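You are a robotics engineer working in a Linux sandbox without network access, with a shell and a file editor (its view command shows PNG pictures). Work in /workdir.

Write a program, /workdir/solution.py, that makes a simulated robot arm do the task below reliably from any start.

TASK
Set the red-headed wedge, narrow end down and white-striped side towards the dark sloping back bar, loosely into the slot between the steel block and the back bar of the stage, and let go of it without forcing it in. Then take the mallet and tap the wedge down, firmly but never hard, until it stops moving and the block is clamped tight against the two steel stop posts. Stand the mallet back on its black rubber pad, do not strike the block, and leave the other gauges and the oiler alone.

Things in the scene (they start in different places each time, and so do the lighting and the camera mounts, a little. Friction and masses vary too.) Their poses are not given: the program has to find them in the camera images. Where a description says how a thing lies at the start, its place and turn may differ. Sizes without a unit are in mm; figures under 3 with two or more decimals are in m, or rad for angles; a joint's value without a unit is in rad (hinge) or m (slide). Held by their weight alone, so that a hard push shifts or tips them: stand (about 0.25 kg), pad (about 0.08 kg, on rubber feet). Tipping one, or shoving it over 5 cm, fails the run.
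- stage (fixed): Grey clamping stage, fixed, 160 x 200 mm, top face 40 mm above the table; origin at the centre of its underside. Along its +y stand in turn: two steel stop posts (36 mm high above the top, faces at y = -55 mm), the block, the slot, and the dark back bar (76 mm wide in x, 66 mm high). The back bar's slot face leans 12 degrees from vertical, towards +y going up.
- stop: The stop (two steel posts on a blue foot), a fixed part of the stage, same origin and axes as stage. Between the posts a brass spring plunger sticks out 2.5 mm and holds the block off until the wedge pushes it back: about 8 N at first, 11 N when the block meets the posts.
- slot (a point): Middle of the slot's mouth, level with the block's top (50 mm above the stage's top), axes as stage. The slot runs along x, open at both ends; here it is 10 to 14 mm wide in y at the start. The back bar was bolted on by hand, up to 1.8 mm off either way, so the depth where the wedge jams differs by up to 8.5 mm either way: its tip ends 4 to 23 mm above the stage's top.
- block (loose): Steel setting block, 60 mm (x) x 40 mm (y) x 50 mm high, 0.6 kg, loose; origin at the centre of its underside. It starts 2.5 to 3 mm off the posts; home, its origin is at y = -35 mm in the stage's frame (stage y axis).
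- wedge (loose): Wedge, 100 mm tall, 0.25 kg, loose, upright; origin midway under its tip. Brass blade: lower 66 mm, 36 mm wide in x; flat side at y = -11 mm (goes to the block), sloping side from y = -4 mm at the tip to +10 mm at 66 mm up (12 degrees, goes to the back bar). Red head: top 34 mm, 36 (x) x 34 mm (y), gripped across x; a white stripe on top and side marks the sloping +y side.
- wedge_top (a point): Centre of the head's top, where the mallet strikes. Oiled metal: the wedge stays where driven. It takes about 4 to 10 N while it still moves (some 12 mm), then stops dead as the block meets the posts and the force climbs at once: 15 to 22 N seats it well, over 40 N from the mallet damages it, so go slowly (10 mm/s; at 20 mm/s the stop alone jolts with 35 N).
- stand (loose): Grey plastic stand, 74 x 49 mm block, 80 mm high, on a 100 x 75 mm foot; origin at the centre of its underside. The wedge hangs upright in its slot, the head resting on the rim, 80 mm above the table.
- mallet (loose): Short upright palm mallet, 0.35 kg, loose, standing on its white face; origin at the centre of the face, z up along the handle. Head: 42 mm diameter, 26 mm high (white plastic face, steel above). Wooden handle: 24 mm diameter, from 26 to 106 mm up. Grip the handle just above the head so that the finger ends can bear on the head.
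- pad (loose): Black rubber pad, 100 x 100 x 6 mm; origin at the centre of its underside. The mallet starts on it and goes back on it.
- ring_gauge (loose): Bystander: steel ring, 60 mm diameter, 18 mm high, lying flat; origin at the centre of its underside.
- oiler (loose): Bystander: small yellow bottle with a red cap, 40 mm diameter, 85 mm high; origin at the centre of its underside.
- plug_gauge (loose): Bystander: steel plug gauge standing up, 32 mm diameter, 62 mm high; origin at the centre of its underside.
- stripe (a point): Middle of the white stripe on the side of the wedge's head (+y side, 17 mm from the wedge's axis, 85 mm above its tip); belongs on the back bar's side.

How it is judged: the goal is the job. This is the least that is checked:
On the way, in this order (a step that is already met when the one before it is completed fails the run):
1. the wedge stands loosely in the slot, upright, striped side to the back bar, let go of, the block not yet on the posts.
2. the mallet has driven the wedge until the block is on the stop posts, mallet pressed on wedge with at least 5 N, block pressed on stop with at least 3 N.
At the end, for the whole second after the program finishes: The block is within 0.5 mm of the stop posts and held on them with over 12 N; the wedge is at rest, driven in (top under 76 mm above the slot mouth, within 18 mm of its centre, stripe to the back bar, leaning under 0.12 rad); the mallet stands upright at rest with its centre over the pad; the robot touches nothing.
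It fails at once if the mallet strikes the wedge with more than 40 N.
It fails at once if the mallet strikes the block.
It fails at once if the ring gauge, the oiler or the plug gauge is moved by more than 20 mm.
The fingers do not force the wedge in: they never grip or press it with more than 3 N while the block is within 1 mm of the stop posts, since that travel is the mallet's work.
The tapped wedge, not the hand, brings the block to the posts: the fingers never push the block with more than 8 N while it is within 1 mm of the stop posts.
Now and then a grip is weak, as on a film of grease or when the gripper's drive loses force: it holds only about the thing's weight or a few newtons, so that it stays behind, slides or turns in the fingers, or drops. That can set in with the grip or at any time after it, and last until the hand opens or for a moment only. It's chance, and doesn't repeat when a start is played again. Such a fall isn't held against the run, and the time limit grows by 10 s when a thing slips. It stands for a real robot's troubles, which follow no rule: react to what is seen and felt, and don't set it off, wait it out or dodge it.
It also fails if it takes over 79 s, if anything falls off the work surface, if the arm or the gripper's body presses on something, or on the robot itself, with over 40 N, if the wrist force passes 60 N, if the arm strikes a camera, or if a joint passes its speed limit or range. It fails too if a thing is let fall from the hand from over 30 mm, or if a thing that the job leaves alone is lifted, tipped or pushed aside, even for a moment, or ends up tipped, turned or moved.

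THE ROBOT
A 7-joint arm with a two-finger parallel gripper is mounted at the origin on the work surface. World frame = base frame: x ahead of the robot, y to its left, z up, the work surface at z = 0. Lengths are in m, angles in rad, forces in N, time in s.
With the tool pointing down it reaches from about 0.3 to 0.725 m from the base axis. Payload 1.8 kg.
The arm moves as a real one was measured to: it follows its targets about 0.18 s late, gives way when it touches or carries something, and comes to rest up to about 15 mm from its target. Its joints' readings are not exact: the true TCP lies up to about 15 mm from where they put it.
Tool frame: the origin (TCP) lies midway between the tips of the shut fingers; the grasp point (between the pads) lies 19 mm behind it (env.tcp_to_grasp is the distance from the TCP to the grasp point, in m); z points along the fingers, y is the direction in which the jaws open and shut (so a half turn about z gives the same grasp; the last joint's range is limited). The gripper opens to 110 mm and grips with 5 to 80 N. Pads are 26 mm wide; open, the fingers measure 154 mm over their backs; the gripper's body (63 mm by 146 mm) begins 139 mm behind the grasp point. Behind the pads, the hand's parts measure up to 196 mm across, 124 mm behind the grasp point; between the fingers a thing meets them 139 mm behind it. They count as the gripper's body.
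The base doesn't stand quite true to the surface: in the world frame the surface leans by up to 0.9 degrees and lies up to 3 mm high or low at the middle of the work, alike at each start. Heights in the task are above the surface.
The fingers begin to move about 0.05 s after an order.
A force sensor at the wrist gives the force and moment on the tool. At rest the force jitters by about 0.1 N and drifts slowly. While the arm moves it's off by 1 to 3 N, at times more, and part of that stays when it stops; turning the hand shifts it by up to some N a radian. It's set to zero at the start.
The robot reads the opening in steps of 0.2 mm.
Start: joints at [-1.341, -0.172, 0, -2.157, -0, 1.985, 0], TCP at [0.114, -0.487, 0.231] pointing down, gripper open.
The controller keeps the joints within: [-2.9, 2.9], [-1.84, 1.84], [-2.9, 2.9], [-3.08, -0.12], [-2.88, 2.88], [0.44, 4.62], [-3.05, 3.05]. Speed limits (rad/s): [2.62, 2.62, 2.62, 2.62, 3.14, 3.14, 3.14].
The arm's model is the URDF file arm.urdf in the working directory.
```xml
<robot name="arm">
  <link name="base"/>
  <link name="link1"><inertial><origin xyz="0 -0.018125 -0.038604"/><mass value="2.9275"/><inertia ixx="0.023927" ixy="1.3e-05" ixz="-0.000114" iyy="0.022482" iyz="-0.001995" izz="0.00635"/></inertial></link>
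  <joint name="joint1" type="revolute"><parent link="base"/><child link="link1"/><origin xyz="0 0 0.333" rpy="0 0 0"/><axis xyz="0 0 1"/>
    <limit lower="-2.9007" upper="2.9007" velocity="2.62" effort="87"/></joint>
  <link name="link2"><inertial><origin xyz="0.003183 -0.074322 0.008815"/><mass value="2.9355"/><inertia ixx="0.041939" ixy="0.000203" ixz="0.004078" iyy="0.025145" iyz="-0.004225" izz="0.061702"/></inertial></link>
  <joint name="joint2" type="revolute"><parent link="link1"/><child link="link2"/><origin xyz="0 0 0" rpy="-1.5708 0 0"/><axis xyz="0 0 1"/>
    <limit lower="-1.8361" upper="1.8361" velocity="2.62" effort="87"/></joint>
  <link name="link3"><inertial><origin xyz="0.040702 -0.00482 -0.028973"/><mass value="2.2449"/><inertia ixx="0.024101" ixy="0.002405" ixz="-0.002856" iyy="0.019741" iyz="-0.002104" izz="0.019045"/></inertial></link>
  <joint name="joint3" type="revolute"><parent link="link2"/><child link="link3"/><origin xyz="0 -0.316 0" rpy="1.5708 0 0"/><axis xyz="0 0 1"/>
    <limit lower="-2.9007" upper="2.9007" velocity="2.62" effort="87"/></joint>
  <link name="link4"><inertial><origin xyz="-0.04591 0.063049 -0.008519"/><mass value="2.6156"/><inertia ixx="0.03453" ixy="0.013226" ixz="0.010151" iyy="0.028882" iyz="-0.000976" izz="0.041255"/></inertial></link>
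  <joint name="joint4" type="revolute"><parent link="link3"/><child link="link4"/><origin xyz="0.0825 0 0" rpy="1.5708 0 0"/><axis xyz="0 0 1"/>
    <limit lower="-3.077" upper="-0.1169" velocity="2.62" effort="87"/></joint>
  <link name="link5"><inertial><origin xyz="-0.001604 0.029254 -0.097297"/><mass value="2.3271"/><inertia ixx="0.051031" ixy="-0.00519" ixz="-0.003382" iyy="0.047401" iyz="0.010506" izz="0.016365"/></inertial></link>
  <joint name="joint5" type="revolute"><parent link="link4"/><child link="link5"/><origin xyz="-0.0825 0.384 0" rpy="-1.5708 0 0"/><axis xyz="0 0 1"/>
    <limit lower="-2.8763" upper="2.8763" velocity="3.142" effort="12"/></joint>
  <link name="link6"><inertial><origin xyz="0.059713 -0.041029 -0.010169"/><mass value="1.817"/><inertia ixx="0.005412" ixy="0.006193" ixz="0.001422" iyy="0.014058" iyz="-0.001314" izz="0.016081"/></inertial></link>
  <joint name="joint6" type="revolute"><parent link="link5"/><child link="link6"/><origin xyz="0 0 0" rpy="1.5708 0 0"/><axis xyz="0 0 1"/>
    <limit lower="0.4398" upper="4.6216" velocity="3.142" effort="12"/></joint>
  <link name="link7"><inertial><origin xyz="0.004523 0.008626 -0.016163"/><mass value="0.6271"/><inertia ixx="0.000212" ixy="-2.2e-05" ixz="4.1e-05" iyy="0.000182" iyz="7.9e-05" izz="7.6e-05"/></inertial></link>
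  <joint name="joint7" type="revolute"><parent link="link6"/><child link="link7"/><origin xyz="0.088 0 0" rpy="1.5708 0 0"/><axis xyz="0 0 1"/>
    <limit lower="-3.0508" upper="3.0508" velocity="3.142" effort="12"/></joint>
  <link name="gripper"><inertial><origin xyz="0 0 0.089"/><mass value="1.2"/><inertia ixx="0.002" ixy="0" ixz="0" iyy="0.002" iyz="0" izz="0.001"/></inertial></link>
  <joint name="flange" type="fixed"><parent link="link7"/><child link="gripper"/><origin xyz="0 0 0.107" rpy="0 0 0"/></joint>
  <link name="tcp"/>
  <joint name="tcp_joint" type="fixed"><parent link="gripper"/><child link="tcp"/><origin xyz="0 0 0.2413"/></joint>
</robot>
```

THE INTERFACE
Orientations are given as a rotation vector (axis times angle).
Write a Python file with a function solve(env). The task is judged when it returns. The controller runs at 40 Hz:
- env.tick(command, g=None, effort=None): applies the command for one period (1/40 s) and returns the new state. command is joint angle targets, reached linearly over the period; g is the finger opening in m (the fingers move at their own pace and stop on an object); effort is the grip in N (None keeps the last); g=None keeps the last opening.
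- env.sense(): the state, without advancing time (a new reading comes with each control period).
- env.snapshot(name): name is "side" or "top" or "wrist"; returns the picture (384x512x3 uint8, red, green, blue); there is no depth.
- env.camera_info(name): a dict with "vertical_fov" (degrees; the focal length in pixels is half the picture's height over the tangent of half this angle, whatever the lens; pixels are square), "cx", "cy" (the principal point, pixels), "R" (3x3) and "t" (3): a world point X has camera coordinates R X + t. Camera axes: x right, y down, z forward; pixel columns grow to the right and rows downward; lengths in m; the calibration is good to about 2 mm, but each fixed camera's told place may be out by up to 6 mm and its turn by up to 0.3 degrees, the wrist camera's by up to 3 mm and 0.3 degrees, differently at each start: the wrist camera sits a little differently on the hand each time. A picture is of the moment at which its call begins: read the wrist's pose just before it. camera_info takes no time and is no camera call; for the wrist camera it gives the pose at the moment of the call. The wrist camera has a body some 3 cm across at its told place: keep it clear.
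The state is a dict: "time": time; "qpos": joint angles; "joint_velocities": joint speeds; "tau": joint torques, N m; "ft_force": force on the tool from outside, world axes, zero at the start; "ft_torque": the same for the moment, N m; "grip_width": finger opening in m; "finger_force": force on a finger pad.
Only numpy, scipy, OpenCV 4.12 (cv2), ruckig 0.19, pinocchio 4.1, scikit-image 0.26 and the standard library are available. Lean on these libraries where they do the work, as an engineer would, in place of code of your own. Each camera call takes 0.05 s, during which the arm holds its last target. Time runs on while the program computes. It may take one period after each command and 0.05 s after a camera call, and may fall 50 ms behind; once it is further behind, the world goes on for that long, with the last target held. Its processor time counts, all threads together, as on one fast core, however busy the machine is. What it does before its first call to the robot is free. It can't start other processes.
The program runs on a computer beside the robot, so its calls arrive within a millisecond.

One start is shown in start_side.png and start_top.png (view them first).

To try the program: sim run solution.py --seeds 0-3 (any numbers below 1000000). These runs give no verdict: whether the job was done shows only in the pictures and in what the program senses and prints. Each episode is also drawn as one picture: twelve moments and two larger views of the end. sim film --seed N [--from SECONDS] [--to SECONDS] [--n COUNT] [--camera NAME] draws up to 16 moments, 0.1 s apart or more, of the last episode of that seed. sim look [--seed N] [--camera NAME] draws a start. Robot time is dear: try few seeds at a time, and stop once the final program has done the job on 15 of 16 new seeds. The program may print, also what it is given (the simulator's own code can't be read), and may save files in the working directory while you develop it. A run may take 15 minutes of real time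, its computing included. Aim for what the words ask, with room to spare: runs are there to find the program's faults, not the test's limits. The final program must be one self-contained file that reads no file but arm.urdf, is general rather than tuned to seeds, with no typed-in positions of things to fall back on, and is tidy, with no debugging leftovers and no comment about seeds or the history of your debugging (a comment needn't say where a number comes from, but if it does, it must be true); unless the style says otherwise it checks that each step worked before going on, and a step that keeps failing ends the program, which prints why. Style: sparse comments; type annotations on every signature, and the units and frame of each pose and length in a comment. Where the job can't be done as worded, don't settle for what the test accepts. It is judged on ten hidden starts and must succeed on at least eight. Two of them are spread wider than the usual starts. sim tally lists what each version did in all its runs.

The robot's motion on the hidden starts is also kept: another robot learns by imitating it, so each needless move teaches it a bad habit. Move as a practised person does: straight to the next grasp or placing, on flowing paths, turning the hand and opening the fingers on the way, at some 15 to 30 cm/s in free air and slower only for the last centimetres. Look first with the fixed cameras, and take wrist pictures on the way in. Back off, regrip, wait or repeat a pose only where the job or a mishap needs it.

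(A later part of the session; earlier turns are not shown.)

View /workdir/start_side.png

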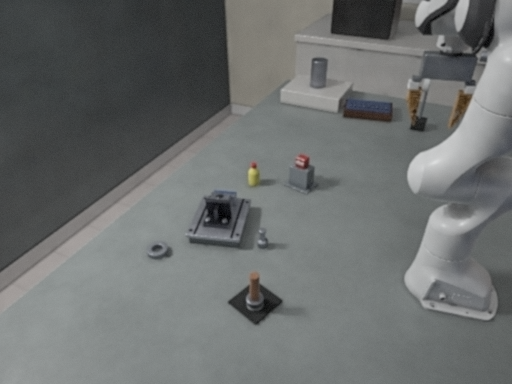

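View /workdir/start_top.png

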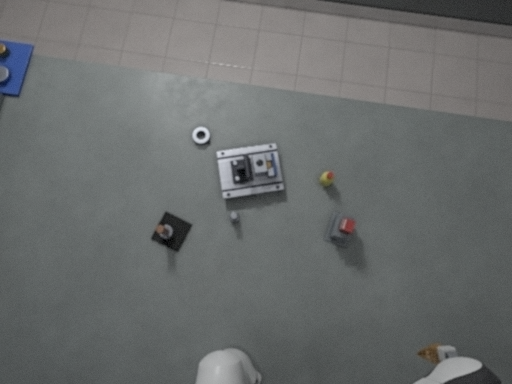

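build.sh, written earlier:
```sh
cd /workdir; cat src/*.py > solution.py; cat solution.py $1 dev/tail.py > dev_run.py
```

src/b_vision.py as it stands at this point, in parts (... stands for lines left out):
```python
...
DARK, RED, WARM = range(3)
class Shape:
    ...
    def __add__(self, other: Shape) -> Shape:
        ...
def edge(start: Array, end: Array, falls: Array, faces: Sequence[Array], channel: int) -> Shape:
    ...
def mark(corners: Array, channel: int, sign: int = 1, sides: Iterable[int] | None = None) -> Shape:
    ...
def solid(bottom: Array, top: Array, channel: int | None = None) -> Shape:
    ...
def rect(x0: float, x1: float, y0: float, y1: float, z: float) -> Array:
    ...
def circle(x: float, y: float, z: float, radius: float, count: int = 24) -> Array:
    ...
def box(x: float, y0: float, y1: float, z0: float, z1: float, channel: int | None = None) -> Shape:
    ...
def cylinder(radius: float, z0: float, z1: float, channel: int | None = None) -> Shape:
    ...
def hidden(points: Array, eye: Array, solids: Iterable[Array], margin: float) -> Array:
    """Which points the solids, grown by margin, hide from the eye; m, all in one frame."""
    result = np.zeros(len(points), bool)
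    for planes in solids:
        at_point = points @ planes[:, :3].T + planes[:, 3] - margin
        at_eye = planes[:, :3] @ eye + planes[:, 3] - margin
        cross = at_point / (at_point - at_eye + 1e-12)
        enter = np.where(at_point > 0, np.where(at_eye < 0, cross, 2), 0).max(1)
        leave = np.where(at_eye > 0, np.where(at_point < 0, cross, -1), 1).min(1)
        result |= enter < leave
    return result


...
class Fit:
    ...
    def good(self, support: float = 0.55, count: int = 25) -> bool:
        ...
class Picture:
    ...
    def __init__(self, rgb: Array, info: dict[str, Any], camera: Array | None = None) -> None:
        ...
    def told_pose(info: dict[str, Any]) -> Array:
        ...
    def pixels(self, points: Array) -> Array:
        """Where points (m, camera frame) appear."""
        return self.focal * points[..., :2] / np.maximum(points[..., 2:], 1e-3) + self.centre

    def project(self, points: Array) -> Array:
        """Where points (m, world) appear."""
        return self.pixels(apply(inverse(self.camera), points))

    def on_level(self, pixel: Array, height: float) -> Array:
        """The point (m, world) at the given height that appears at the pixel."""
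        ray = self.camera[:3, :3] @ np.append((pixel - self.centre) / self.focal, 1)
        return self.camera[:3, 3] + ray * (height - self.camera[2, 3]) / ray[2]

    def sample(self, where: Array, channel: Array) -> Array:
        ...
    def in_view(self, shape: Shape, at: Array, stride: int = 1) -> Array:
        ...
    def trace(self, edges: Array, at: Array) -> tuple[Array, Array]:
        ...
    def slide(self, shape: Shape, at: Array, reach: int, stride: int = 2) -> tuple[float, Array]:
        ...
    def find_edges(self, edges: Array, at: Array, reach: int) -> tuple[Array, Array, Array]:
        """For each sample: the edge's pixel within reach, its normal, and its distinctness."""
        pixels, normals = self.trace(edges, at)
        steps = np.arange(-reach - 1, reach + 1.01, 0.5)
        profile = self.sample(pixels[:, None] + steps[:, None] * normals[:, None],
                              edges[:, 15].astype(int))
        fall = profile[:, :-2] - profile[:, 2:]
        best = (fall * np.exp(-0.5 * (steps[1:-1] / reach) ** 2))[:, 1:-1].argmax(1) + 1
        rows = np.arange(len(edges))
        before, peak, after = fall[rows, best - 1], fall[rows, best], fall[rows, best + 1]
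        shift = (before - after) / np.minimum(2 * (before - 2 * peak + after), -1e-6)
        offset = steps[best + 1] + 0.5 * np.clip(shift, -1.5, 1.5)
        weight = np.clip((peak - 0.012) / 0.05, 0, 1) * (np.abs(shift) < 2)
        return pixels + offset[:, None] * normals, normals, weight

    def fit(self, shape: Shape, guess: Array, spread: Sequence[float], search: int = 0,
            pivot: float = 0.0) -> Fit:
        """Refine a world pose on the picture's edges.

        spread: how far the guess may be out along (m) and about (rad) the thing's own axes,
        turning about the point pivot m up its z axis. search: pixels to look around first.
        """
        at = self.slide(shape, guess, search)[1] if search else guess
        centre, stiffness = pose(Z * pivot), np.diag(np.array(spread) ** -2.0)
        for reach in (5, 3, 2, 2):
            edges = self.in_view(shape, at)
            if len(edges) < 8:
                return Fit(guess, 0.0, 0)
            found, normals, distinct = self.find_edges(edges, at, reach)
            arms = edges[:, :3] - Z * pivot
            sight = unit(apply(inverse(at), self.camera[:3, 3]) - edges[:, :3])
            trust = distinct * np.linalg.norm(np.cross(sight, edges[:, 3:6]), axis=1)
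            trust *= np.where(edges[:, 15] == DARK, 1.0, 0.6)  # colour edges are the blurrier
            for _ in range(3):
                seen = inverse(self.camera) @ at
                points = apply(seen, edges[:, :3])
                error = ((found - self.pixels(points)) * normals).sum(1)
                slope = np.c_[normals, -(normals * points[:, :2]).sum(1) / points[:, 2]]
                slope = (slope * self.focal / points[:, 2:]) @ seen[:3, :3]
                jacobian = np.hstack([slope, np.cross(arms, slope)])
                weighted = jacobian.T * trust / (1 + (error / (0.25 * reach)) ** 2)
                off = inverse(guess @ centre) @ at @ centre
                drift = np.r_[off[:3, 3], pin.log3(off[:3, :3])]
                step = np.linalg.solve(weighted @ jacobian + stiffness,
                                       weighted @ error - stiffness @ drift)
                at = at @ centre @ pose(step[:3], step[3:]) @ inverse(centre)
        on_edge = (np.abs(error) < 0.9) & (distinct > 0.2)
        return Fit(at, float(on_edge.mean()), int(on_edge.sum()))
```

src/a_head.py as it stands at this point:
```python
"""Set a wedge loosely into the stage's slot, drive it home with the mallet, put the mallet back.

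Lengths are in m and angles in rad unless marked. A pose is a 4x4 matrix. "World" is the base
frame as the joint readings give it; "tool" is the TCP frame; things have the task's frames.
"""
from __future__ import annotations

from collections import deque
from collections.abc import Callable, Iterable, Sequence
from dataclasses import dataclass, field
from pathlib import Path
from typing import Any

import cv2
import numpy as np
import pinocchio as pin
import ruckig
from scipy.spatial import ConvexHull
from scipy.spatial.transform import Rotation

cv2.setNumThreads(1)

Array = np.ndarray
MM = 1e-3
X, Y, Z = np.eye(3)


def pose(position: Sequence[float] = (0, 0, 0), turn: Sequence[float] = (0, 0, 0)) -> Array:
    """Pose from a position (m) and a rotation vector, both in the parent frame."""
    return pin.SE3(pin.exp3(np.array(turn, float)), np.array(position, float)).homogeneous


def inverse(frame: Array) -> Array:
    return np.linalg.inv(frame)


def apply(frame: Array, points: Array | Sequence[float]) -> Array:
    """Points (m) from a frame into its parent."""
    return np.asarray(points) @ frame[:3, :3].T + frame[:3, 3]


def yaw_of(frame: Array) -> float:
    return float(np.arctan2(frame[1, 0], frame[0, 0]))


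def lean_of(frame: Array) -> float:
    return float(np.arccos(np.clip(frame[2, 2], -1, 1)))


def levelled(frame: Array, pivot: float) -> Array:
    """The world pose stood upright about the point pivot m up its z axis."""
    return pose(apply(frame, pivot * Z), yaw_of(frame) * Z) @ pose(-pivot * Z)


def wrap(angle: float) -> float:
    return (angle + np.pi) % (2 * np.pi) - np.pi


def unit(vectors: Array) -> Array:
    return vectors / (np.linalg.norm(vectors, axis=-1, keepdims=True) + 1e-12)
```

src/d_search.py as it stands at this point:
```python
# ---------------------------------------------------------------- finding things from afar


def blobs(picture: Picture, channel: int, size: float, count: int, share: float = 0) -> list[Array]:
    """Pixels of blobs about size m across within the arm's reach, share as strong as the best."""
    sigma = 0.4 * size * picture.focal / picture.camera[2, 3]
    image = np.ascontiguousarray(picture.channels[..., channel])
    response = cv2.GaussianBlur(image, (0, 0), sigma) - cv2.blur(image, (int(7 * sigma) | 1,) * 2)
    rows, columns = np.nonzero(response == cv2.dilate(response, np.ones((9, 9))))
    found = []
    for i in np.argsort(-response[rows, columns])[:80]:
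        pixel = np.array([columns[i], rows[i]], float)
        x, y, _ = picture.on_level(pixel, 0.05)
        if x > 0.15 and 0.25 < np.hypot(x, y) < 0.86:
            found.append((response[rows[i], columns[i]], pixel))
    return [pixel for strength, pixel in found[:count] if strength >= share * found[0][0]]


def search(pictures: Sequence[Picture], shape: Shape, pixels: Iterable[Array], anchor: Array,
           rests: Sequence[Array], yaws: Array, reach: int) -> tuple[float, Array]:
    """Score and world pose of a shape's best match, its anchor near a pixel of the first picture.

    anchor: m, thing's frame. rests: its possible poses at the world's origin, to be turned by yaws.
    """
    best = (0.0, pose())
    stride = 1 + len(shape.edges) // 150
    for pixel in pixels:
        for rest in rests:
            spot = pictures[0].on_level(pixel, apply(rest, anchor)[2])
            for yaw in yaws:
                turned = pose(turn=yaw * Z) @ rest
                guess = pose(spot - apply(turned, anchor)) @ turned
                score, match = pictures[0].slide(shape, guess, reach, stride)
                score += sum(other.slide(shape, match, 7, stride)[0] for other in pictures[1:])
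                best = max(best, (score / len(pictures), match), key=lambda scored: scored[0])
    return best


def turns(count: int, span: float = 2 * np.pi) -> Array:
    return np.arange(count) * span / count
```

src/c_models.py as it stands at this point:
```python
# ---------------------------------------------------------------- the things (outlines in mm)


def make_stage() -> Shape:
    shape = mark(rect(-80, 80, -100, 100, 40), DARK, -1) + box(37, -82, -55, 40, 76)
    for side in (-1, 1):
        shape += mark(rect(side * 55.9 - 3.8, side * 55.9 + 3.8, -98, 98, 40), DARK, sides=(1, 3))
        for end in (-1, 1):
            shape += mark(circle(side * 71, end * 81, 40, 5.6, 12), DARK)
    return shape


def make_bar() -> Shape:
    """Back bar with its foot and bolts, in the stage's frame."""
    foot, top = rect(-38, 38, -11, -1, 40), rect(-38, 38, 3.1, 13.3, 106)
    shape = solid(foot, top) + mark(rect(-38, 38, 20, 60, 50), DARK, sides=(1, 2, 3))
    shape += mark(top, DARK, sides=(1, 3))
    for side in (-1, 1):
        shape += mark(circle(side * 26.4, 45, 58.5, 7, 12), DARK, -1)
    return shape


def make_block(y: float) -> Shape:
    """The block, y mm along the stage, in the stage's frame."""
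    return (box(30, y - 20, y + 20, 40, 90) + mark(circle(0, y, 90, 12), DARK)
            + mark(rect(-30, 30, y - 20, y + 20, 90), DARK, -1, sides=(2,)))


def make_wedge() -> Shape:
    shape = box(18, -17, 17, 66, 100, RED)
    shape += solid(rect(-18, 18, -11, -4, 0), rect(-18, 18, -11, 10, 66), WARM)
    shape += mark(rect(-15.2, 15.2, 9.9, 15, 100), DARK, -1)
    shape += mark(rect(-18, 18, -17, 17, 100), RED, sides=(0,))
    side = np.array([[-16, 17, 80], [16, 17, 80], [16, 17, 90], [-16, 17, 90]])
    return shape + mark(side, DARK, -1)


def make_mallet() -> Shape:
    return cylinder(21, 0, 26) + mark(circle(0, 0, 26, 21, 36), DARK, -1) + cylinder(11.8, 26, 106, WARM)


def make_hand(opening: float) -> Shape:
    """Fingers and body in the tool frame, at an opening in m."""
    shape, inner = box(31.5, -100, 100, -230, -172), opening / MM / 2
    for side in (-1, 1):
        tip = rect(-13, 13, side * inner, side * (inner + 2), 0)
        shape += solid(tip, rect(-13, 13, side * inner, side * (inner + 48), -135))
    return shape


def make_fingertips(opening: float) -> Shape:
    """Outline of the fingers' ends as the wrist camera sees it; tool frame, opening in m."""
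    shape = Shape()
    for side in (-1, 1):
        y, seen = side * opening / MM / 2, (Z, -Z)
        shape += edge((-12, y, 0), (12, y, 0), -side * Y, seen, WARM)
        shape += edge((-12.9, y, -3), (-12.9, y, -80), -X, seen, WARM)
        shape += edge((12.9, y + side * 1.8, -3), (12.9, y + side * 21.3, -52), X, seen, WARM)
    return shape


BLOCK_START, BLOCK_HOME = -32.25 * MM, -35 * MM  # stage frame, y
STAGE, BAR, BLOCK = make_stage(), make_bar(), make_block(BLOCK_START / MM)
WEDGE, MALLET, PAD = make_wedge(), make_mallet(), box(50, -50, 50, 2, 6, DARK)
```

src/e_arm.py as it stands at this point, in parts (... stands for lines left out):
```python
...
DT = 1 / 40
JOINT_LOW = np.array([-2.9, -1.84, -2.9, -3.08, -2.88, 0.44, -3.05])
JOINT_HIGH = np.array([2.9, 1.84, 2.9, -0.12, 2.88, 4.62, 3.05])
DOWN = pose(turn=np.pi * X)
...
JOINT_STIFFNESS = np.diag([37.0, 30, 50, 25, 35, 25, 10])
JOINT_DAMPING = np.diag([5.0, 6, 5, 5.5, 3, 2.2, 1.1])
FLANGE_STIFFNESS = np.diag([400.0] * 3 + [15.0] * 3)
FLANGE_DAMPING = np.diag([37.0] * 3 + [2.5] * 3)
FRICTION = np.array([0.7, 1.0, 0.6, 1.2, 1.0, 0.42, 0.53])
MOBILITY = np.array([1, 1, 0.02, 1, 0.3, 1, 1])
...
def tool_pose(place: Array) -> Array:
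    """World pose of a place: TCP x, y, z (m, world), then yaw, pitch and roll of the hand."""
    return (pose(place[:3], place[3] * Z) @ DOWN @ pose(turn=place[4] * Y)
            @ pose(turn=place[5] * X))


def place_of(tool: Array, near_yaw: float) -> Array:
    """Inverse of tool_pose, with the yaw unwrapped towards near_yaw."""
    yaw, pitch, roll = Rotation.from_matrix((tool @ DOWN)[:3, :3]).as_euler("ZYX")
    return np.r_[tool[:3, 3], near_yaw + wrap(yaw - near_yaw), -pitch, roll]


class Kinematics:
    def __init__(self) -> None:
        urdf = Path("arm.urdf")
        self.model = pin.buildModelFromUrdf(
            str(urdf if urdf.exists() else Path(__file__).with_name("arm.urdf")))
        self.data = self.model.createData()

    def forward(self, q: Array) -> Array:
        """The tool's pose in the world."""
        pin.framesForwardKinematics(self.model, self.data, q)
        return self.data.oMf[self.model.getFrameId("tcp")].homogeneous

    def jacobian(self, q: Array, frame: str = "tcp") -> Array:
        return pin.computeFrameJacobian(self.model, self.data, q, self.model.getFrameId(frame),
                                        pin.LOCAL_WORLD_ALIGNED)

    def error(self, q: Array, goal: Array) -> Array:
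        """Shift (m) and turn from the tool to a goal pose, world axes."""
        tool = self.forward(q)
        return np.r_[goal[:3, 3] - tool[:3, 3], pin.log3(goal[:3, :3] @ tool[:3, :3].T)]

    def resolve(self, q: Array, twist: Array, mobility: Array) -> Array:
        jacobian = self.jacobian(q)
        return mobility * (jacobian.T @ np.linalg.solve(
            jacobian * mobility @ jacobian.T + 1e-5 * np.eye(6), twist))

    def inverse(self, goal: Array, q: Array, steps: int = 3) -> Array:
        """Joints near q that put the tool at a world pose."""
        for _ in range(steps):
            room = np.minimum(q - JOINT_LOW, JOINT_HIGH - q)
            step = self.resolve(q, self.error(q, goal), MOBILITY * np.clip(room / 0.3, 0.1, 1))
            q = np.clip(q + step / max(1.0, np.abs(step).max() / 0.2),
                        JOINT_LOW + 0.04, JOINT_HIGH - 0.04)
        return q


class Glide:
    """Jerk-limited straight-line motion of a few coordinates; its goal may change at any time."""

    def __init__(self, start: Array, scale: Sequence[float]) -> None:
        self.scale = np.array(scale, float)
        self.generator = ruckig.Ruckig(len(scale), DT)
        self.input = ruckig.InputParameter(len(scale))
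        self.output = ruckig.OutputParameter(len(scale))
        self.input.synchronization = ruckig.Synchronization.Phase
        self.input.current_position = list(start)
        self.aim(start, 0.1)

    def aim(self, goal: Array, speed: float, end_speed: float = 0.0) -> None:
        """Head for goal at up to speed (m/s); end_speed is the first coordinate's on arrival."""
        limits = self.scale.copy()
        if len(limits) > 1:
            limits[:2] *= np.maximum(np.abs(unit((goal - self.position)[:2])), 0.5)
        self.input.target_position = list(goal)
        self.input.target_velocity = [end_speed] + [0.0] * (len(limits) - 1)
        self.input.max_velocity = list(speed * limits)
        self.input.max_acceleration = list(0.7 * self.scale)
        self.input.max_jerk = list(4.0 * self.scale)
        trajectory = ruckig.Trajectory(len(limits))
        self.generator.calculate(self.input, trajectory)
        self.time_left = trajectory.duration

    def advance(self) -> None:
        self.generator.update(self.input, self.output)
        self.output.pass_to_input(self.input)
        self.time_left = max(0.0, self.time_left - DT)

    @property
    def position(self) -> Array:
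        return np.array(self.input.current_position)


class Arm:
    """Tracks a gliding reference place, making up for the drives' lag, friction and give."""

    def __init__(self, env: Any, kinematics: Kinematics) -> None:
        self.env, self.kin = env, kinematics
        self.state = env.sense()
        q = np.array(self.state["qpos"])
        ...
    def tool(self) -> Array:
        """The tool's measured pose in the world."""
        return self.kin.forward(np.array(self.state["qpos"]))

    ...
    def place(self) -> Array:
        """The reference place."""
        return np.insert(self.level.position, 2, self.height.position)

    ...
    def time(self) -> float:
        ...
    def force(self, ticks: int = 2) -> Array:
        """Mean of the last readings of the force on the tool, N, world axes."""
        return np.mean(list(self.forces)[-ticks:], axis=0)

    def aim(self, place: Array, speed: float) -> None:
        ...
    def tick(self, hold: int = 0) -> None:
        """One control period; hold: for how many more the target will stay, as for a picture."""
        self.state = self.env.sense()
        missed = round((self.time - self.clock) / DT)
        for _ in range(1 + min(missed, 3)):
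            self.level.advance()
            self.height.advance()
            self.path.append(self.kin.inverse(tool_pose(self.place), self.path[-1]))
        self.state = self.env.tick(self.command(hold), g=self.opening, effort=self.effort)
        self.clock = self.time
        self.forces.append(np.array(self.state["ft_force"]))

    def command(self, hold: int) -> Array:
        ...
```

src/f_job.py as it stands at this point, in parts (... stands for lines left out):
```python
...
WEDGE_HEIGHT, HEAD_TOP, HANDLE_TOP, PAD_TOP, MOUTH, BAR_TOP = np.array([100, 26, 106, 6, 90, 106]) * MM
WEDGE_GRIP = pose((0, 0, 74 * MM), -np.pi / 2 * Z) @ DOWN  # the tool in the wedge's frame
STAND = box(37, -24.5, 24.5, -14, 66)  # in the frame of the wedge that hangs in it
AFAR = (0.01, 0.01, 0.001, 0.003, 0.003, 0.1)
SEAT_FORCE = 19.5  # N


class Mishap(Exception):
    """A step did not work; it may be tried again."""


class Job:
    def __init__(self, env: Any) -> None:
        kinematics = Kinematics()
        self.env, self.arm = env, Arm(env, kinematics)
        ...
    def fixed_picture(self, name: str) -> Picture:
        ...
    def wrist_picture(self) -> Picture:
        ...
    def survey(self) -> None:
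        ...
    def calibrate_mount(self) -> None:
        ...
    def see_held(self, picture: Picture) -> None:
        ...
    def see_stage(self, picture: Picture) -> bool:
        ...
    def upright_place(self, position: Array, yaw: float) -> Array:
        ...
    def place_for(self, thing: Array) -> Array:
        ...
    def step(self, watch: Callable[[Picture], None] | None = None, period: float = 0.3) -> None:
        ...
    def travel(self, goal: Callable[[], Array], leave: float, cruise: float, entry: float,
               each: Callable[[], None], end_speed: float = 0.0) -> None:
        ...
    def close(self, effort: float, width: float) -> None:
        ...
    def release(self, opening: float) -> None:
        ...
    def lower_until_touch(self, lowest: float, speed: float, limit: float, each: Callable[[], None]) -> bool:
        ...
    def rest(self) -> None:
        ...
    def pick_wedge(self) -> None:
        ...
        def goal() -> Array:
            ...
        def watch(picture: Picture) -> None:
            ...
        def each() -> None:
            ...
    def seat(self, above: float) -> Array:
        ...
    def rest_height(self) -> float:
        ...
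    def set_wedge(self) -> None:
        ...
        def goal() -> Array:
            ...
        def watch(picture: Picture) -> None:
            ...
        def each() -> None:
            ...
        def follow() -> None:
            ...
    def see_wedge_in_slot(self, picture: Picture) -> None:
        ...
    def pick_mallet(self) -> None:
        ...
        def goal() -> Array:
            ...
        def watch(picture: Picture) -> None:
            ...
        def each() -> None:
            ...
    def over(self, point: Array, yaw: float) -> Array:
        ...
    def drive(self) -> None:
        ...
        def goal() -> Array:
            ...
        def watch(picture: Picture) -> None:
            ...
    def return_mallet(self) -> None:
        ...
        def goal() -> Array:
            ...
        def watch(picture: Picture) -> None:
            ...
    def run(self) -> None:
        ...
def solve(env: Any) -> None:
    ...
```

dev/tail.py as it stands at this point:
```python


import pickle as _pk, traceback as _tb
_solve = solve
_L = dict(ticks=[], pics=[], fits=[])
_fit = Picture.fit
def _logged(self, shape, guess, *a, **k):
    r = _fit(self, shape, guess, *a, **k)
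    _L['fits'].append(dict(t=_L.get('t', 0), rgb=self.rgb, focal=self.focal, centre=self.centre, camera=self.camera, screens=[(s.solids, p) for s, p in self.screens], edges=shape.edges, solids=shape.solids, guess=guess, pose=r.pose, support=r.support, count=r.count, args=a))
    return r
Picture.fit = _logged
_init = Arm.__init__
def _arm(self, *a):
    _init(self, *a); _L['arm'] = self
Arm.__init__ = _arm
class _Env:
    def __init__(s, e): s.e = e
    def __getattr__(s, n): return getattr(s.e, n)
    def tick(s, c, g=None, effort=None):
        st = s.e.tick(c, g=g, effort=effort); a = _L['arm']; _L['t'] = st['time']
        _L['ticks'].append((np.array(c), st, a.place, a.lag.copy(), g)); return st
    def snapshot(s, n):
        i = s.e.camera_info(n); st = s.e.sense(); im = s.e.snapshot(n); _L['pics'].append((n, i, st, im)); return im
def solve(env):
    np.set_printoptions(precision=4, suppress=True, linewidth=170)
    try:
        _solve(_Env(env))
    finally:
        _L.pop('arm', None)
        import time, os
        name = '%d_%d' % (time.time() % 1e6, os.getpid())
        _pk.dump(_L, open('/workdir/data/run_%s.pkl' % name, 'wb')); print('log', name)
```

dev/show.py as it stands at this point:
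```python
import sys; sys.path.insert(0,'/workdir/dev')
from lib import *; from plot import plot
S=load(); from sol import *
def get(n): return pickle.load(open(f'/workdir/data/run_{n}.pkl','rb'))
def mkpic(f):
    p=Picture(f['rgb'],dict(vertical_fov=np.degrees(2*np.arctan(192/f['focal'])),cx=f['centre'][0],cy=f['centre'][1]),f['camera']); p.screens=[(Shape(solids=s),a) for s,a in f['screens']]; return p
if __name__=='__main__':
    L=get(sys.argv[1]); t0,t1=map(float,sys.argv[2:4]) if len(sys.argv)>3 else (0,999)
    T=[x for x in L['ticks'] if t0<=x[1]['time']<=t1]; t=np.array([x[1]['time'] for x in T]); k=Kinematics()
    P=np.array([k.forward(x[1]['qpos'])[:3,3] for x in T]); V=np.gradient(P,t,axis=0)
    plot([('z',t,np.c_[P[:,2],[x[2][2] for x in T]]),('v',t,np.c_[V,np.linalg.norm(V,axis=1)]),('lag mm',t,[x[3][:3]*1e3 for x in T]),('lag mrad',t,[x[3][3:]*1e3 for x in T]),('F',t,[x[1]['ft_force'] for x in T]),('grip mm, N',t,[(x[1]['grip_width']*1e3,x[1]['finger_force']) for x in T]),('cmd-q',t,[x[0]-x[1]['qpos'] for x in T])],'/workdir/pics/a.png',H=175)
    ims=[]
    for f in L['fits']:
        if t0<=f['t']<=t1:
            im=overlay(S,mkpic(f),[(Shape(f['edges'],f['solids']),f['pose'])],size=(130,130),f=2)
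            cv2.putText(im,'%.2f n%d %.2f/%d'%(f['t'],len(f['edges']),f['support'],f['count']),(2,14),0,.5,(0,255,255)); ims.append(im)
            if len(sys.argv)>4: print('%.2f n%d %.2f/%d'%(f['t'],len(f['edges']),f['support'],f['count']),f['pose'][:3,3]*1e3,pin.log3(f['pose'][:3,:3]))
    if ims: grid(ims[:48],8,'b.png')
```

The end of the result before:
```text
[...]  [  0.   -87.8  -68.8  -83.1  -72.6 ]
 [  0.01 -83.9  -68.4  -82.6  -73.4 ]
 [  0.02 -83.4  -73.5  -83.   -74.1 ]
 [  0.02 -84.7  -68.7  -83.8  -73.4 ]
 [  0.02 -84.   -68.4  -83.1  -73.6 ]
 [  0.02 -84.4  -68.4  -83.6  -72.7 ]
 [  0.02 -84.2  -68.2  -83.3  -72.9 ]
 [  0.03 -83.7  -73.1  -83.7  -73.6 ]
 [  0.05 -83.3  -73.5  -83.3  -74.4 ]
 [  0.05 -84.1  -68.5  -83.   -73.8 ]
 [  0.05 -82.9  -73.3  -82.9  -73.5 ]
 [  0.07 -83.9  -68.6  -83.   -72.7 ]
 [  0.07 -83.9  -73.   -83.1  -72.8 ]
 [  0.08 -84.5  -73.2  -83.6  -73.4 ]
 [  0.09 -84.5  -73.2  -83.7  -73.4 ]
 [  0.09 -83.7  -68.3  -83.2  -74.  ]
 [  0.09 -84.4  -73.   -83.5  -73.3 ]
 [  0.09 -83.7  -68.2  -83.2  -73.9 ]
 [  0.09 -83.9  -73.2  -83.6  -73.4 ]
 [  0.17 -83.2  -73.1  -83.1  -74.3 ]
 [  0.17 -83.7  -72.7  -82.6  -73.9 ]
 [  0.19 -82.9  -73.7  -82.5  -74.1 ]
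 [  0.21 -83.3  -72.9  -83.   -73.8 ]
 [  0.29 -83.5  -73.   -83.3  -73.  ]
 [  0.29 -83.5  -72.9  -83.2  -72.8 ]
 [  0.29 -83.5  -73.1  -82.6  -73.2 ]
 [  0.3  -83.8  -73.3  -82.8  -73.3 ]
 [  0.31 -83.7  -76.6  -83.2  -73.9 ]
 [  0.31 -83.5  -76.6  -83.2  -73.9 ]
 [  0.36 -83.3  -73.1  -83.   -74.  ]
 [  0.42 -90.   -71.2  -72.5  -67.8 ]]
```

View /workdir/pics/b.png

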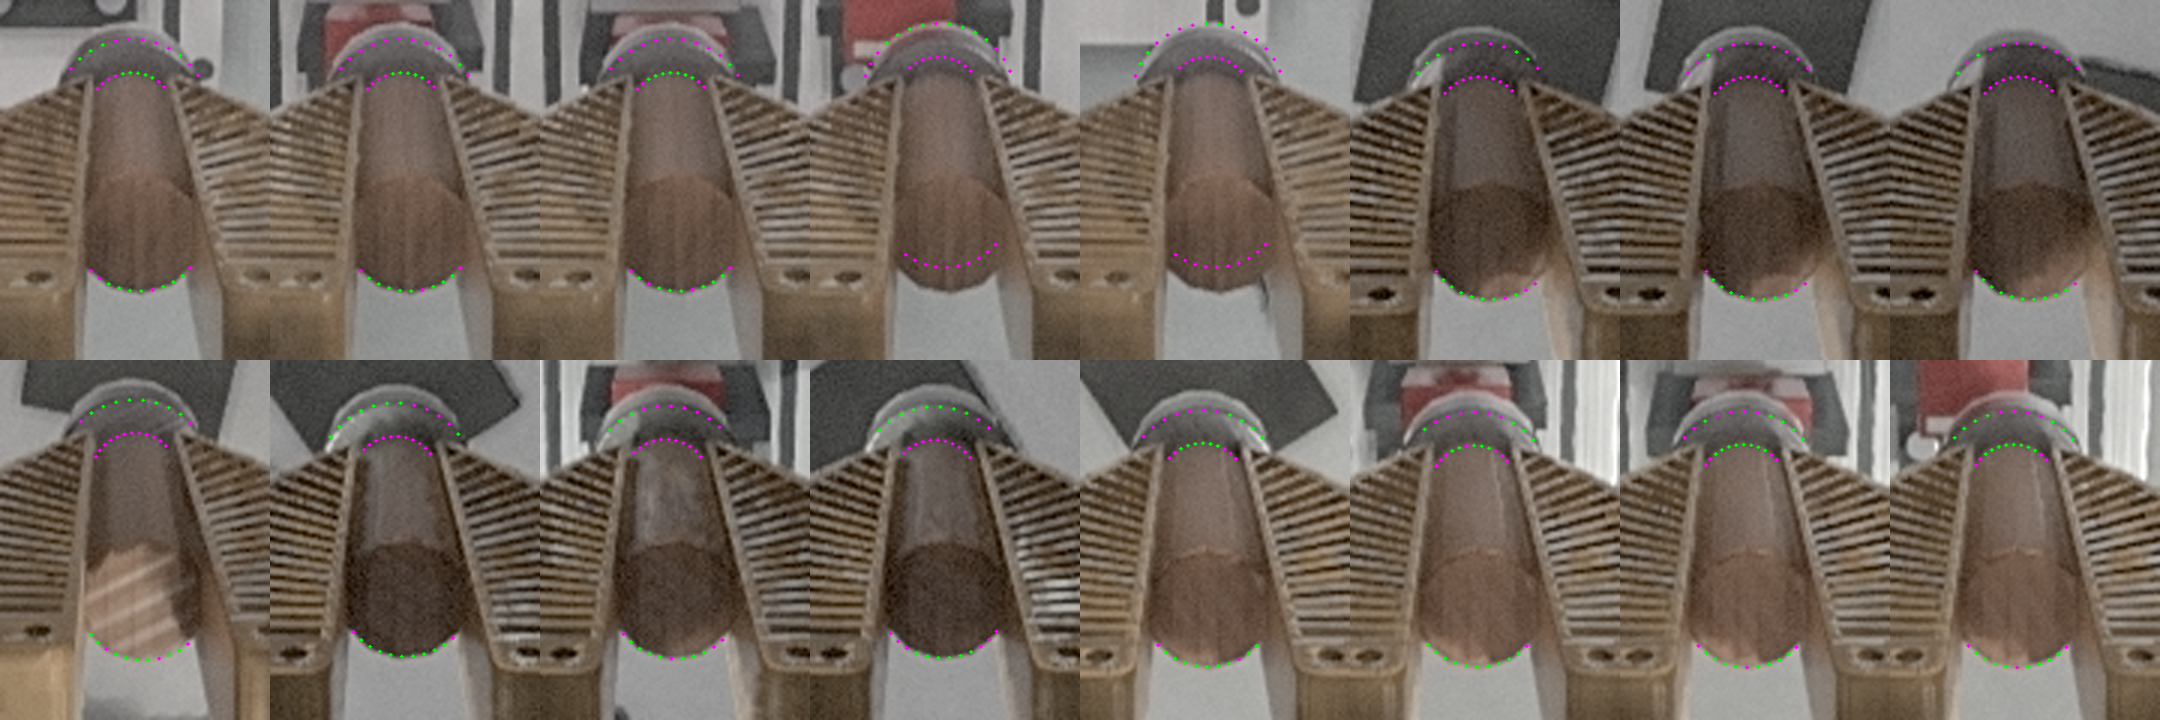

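```bash
cd /workdir; cat > dev/an9.py <<'E'
from show import *
rows=[]
for n in '221894_9412 222111_25744 222178_11332 222181_15023'.split():
    L=get(n); T=[x for x in L['ticks'] if x[4]==0 and x[1]['grip_width']>.03 and x[1]['time']<10.]; T=[x for x in T if x[1]['time']<T[0][1]['time']+5.5][5:]; t=[x[1]['time'] for x in T]
    rows+=[(n,t,[(x[1]['finger_force'],x[1]['grip_width']*1e3,x[2][2]*200,x[1]['ft_force'][2]*3+10) for x in T])]
    print(n,[(round(f['t'],1),((inverse(f['screens'][0][1])@f['pose'])[[0,2],3]*1e3).round(1).tolist()) for f in L['fits'] if len(f['edges']) in(354,356) and f['args'][0][0]==.001])
plot(rows,'/workdir/pics/a.png',H=220)
E
python dev/an9.py
```

View /workdir/pics/a.png

```text
221894_9412 [(4.8, [2.5, 75.0]), (5.1, [3.5, 75.7]), (5.4, [1.7, 76.5]), (5.8, [1.2, 77.3]), (6.1, [0.9, 77.8]), (6.4, [0.8, 78.6]), (6.7, [1.1, 79.3]), (7.1, [0.9, 79.8])]
222111_25744 [(3.3, [1.8, 73.2]), (3.6, [2.6, 72.8]), (4.0, [2.9, 72.6]), (4.3, [2.3, 72.7]), (4.6, [2.2, 72.6]), (4.9, [2.7, 72.4]), (5.3, [2.6, 72.5]), (5.6, [2.8, 72.7]), (5.9, [2.3, 72.5]), (6.1, [2.2, 72.2])]
222178_11332 [(3.4, [0.7, 73.3]), (3.7, [1.8, 73.2]), (4.0, [2.3, 72.7]), (4.3, [1.9, 73.1]), (4.7, [1.8, 73.3]), (5.0, [1.9, 72.8]), (5.3, [2.3, 73.1]), (5.7, [2.4, 72.6]), (6.0, [1.5, 72.7]), (6.2, [1.2, 72.5])]
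222181_15023 [(5.1, [-0.1, 73.9]), (5.4, [0.1, 74.4]), (5.7, [0.4, 75.0]), (6.1, [0.7, 75.1]), (6.4, [0.7, 75.3]), (6.7, [0.5, 75.6]), (7.0, [1.0, 75.6]), (7.4, [0.5, 76.3]), (7.5, [0.2, 76.4])]
```

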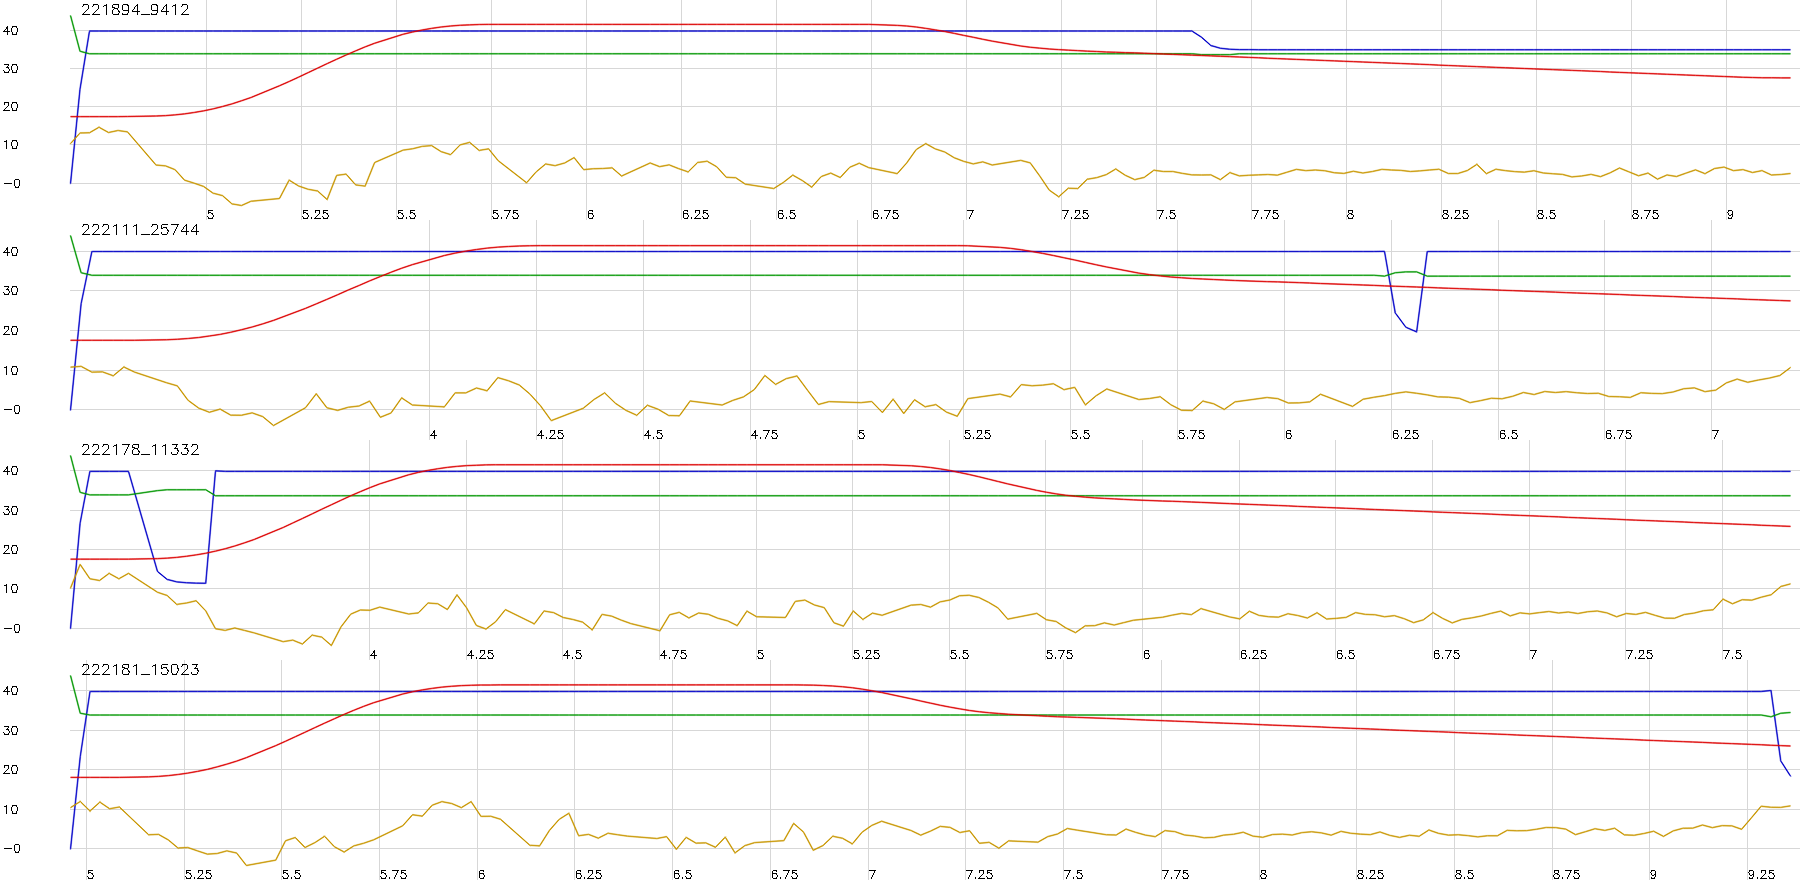

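```bash
cd /workdir; cat > dev/an10.py <<'E'
from show import *
from scipy.signal import savgol_filter
k=Kinematics()
for fn in sorted(glob.glob('/workdir/data/run_*.pkl'))[7:16]:
    T=pickle.load(open(fn,'rb'))['ticks']; T=[x for x in T if x[4]>0]
    t=np.array([x[1]['time'] for x in T]);q=np.array([x[1]['qpos'] for x in T]);v=np.array([x[1]['joint_velocities'] for x in T]);tau=np.array([x[1]['tau'] for x in T])
    a=np.gradient(v,t,axis=0); r=np.array([tau[i]-pin.rnea(k.model,k.data,q[i],v[i],a[i]) for i in range(len(t))]); out=[]
    for j in range(7):
        th=.02 if j not in (2,4) else .006
        out.append('%5.2f/%5.2f'%tuple(np.median(r[m,j]) if m.sum()>3 else np.nan for m in (v[:,j]>th,v[:,j]<-th)))
    print(' | '.join(out))
T=[x for x in get('222152_5710')['ticks'] if 5.5<x[1]['time']<7.2]; t=[x[1]['time'] for x in T]
plot([('F',t,[x[1]['ft_force'] for x in T]),('lag',t,[x[3][:3]*1e3 for x in T])],'/workdir/pics/a.png')
E
python dev/an10.py
```

View /workdir/pics/a.png

```text
 0.82/-0.47 |  1.44/-0.80 |  0.62/-0.31 |  1.10/-1.21 |  1.13/-0.90 |  0.43/-0.50 |  0.53/-0.54
 0.67/  nan |  1.59/-0.64 |  0.52/  nan |  1.08/-1.25 |  1.16/-0.88 |  0.42/-0.58 |  0.55/  nan
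 0.79/  nan |  1.34/-0.77 |  0.59/  nan |  1.15/-1.27 |  1.12/-0.94 |  0.44/-0.40 |  0.54/-0.52
 0.67/  nan |  1.50/-0.74 |  0.52/  nan |  1.10/-1.27 |  1.14/-0.92 |  0.43/-0.50 |  0.56/  nan
 0.83/-0.35 |  1.43/-0.77 |  0.62/-0.02 |  1.11/-1.29 |  1.13/-0.89 |  0.41/-0.54 |  0.54/-0.56
 0.83/-0.35 |  1.42/-0.81 |  0.62/-0.29 |  1.12/-1.28 |  1.13/-0.89 |  0.41/-0.53 |  0.53/-0.55
 0.82/  nan |  1.42/-0.84 |  0.61/  nan |  1.10/-1.29 |  1.11/-0.88 |  0.37/-0.56 |  0.54/  nan
 0.81/  nan |  1.45/-0.72 |  0.58/  nan |  1.12/-1.26 |  1.11/-0.90 |  0.45/-0.45 |  0.54/  nan
 0.71/-0.67 |  1.51/-0.72 |  0.55/  nan |  1.09/-1.26 |   nan/-0.90 |  0.43/-0.49 |  0.55/-0.53
```

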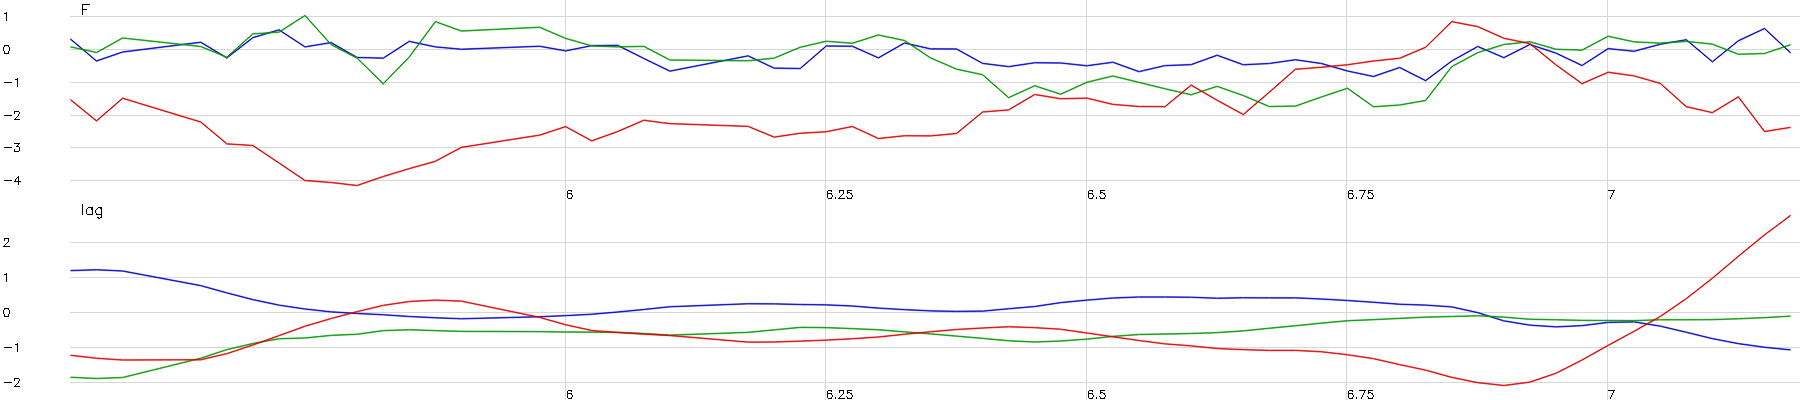

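```bash
cd /workdir; cat > src/b_vision.py <<'E'
# ---------------------------------------------------------------- edge models and their fitting

DARK, RED, WARM, EITHER = range(4)  # colour channels; EITHER is darkness, falling or rising


@dataclass
class Shape:
    """A thing's edges and its convex solids (bounding planes), in m in its own frame.

    An edge sample is a row: point, tangent, direction in which its colour channel falls, the
    normals of the two faces that meet there (opposite ones for a flat marking), channel.
    """

    edges: Array = field(default_factory=lambda: np.zeros((0, 16)))
    solids: list[Array] = field(default_factory=list)

    def __add__(self, other: Shape) -> Shape:
        return Shape(np.vstack([self.edges, other.edges]), self.solids + other.solids)

    def above(self, height: float) -> Shape:
        """The shape with only its edges above a height, m in its own frame."""
        return Shape(self.edges[self.edges[:, 2] > height], self.solids)

    def distance(self, points: Array) -> float:
        """Roughly how near points (m, own frame) come to the solids; negative inside."""
        return min((points @ planes[:, :3].T + planes[:, 3]).max(1).min() for planes in self.solids)


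def edge(start: Sequence[float], end: Sequence[float], falls: Array, faces: Sequence[Array],
         channel: int) -> Shape:
    """Samples along a straight edge; its ends in mm in the thing's frame."""
    line = np.subtract(end, start, dtype=float)
    count = int(np.clip(round(np.linalg.norm(line) / 3), 1, 24))
    points = start + np.outer((np.arange(count) + 0.5) / count, line)
    rest = np.concatenate([unit(line), falls, *faces, [channel]])
    return Shape(np.hstack([points * MM, np.tile(rest, (count, 1))]))


def mark(corners: Array, channel: int, sign: int = 1, sides: Iterable[int] | None = None) -> Shape:
    """Border of a flat convex patch (mm, thing's frame); sign -1: its channel is low inside."""
    normal = unit(np.cross(corners[1] - corners[0], corners[2] - corners[1]))
    shape = Shape()
    for i in range(len(corners)) if sides is None else sides:
        start, end = corners[i], corners[(i + 1) % len(corners)]
        shape += edge(start, end, sign * unit(np.cross(end - start, normal)),
                      (normal, -normal), channel)
    return shape


def solid(bottom: Array, top: Array, channel: int | None = None) -> Shape:
    """Convex prism between two rings of corners (mm, thing's frame), outlined in the channel."""
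    corners = np.vstack([bottom, top])
    planes = np.unique(ConvexHull(corners * MM).equations.round(7), axis=0)
    shape = Shape(solids=[planes])
    if channel is None:
        return shape
    on_plane = np.abs(corners * MM @ planes[:, :3].T + planes[:, 3]) < 1e-6
    n = len(bottom)
    for i in range(n):
        for a, b in ((i, (i + 1) % n), (n + i, n + (i + 1) % n), (i, n + i)):
            faces = planes[on_plane[a] & on_plane[b], :3][:2]
            shape += edge(corners[a], corners[b], unit(faces.sum(0)), faces, channel)
    return shape


def rect(x0: float, x1: float, y0: float, y1: float, z: float) -> Array:
    """Level rectangle, mm in the thing's frame; its sides are numbered -y, +x, +y, -x."""
    return np.array([[x0, y0, z], [x1, y0, z], [x1, y1, z], [x0, y1, z]], float)


def circle(x: float, y: float, z: float, radius: float, count: int = 36) -> Array:
    """Level polygon whose sides touch the circle, mm in the thing's frame."""
    angles, radius = turns(count), radius / np.cos(np.pi / count)
    return np.c_[x + radius * np.cos(angles), y + radius * np.sin(angles), np.full(count, z)]


def box(x: float, y0: float, y1: float, z0: float, z1: float, channel: int | None = None) -> Shape:
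    """Box from -x to x, mm in the thing's frame."""
    return solid(rect(-x, x, y0, y1, z0), rect(-x, x, y0, y1, z1), channel)


def cylinder(radius: float, z0: float, z1: float, channel: int | None = None) -> Shape:
    """Cylinder about the thing's z axis, mm."""
    return solid(circle(0, 0, z0, radius), circle(0, 0, z1, radius), channel)


def hidden(points: Array, eye: Array, solids: Iterable[Array], margin: float) -> Array:
    """Which points the solids, grown by margin, hide from the eye; m, all in one frame."""
    result = np.zeros(len(points), bool)
    for planes in solids:
        at_point = points @ planes[:, :3].T + planes[:, 3] - margin
        at_eye = planes[:, :3] @ eye + planes[:, 3] - margin
        cross = at_point / (at_point - at_eye + 1e-12)
        enter = np.where(at_point > 0, np.where(at_eye < 0, cross, 2), 0).max(1)
        leave = np.where(at_eye > 0, np.where(at_point < 0, cross, -1), 1).min(1)
        result |= enter < leave
    return result


@dataclass
class Fit:
    pose: Array  # the thing in the world
    support: float  # share of the edge samples in view that lie on an edge in the picture
    count: int  # how many do

    def good(self, support: float = 0.5, count: int = 35) -> bool:
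        return self.support >= support and self.count >= count

    @property
    def merit(self) -> float:
        return self.support ** 2 * self.count


def told_pose(info: dict[str, Any]) -> Array:
    """A camera's pose in the world, from its camera_info."""
    return inverse(np.vstack([np.c_[info["R"], info["t"]], [0, 0, 0, 1]]))


class Picture:
    """A picture, the camera's pose in the world, and screens: (shape, world pose) in the way."""

    def __init__(self, rgb: Array, info: dict[str, Any], camera: Array) -> None:
        self.camera = camera
        self.size = np.array(rgb.shape[1::-1])
        self.focal = rgb.shape[0] / 2 / np.tan(np.radians(info["vertical_fov"]) / 2)
        self.centre = np.array([info["cx"], info["cy"]])
        self.screens: list[tuple[Shape, Array]] = []
        red, green, blue = cv2.split(rgb.astype(np.float32))
        grey = 0.3 * red + 0.59 * green + 0.11 * blue
        redness = np.maximum(red - green - 0.7 * np.maximum(green - blue, 0), -15)
        channels = ((-grey, 0.7), (redness, 1.0), (red - blue, 1.0))
        self.channels = cv2.merge([cv2.GaussianBlur(c, (0, 0), blur) for c, blur in channels])
        self.channels /= max(float(np.median(grey[::8, ::8])), 1.0)

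    def behind(self, *screens: tuple[Shape, Array]) -> Picture:
        """The same picture with more things known to be in the way."""
        picture = copy(self)
        picture.screens = self.screens + list(screens)
        return picture

    def pixels(self, points: Array) -> Array:
        """Where points (m, camera frame) appear."""
        return self.focal * points[..., :2] / np.maximum(points[..., 2:], 1e-3) + self.centre

    def project(self, points: Array) -> Array:
        """Where points (m, world) appear."""
        return self.pixels(apply(inverse(self.camera), points))

    def on_level(self, pixel: Array, height: float) -> Array:
        """The point (m, world) at the given height that appears at the pixel."""
        ray = self.camera[:3, :3] @ np.append((pixel - self.centre) / self.focal, 1)
        return self.camera[:3, 3] + ray * (height - self.camera[2, 3]) / min(ray[2], -1e-3)

    def shows(self, points: Array) -> Array:
        """Which points (m, world) are inside the picture and behind no screen."""
        pixels = self.project(points)
        keep = ((pixels > 3) & (pixels < self.size - 4)).all(1)
        for screen, at in self.screens:
            local = inverse(at)
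            keep &= ~hidden(apply(local, points), apply(local, self.camera[:3, 3]),
                            screen.solids, 1.2 * MM)
        return keep

    def in_view(self, shape: Shape, at: Array, stride: int = 1) -> Array:
        """The outline and marking samples that show when the shape is at this world pose."""
        eye, edges = apply(inverse(at), self.camera[:3, 3]), shape.edges[::stride]
        sight = unit(eye - edges[:, :3])
        first, second = (sight * edges[:, 9:12]).sum(1), (sight * edges[:, 12:15]).sum(1)
        edges = edges[np.where(first == -second, np.abs(first) > 0.48, first * second < 0)]
        edges = edges[~hidden(edges[:, :3], eye, shape.solids, -0.3 * MM)]
        return edges[self.shows(apply(at, edges[:, :3]))]

    def trace(self, edges: Array, at: Array) -> tuple[Array, Array]:
        """The samples' pixels at a world pose, and the directions in which their channels fall."""
        seen = inverse(self.camera) @ at
        pixels = self.pixels(apply(seen, edges[:, :3]))
        along = unit(self.pixels(apply(seen, edges[:, :3] + MM * edges[:, 3:6])) - pixels)
        falls = self.pixels(apply(seen, edges[:, :3] + MM * edges[:, 6:9])) - pixels
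        normals = along[:, ::-1] * [1, -1]
        return pixels, normals * np.where((normals * falls).sum(1) < 0, -1, 1)[:, None]

    def fall(self, edges: Array, where: Array, across: Array) -> Array:
        """How much sample i's channel falls over each pixel where[i], from -across[i] to +."""
        channel = edges[:, 15].astype(int)
        inner, outer = (cv2.remap(self.channels, (where + side).astype(np.float32), None,
                                  cv2.INTER_LINEAR, borderMode=cv2.BORDER_REPLICATE)
                        for side in (-across[:, None], across[:, None]))
        fall = (inner - outer)[np.arange(len(edges)), :, channel % EITHER]
        return np.where(channel[:, None] == EITHER, 0.7 * np.abs(fall), fall)

    def slide(self, shape: Shape, at: Array, reach: int, stride: int = 2) -> tuple[float, Array]:
        """Best edge score within reach pixels of a world pose, and the pose moved level to it."""
        edges = self.in_view(shape, at, stride)
        if len(edges) < 12:
            return 0.0, at
        pixels, normals = self.trace(edges, at)
        steps = np.linspace(-reach, reach, 2 * min(reach, 12) + 1)
        shifts = np.stack(np.meshgrid(steps, steps), -1).reshape(-1, 2)
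        fall = self.fall(edges, pixels[:, None] + shifts, max(1.0, reach / 12) * normals)
        scores = np.tanh(fall / 0.15).mean(0)
        middle = apply(at, edges[:, :3].mean(0))
        target = self.on_level(self.project(middle) + shifts[scores.argmax()], middle[2])
        return float(scores.max()), pose(target - middle) @ at

    def compare(self, shape: Shape, poses: Array) -> Array:
        """Edge scores of world poses that are all much like the first."""
        edges = self.in_view(shape, poses[0])
        if len(edges) < 6:
            return np.zeros(len(poses))
        points = np.einsum("pij,nj->npi", poses[:, :3, :3], edges[:, :3]) + poses[:, :3, 3]
        fall = self.fall(edges, self.project(points), 1.5 * self.trace(edges, poses[0])[1])
        return np.tanh(fall / 0.15).mean(0)

    def find_edges(self, edges: Array, at: Array, reach: int) -> tuple[Array, Array, Array]:
        """For each sample: the edge's pixel within reach, its normal, and its distinctness."""
        pixels, normals = self.trace(edges, at)
        steps = np.arange(-reach - 0.5, reach + 0.6, 0.5)
        fall = self.fall(edges, pixels[:, None] + steps[:, None] * normals[:, None], 0.5 * normals)
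        best = (fall * np.exp(-0.5 * (steps / reach) ** 2))[:, 1:-1].argmax(1) + 1
        before, peak, after = (fall[np.arange(len(edges)), best + i] for i in (-1, 0, 1))
        shift = (before - after) / np.minimum(2 * (before - 2 * peak + after), -1e-6)
        offset = steps[best] + 0.5 * np.clip(shift, -1.5, 1.5)
        distinct = np.clip((peak - 0.012) / 0.05, 0, 1) * (np.abs(shift) < 2)
        return pixels + offset[:, None] * normals, normals, distinct

    def fit(self, shape: Shape, guess: Array, spread: Sequence[float], search: int = 0,
            pivot: float = 0.0) -> Fit:
        """Refine a world pose on the picture's edges.

        spread: how far the guess may be out along (m) and about (rad) the thing's own axes,
        turning about the point pivot m up its z axis. search: pixels to look around first.
        """
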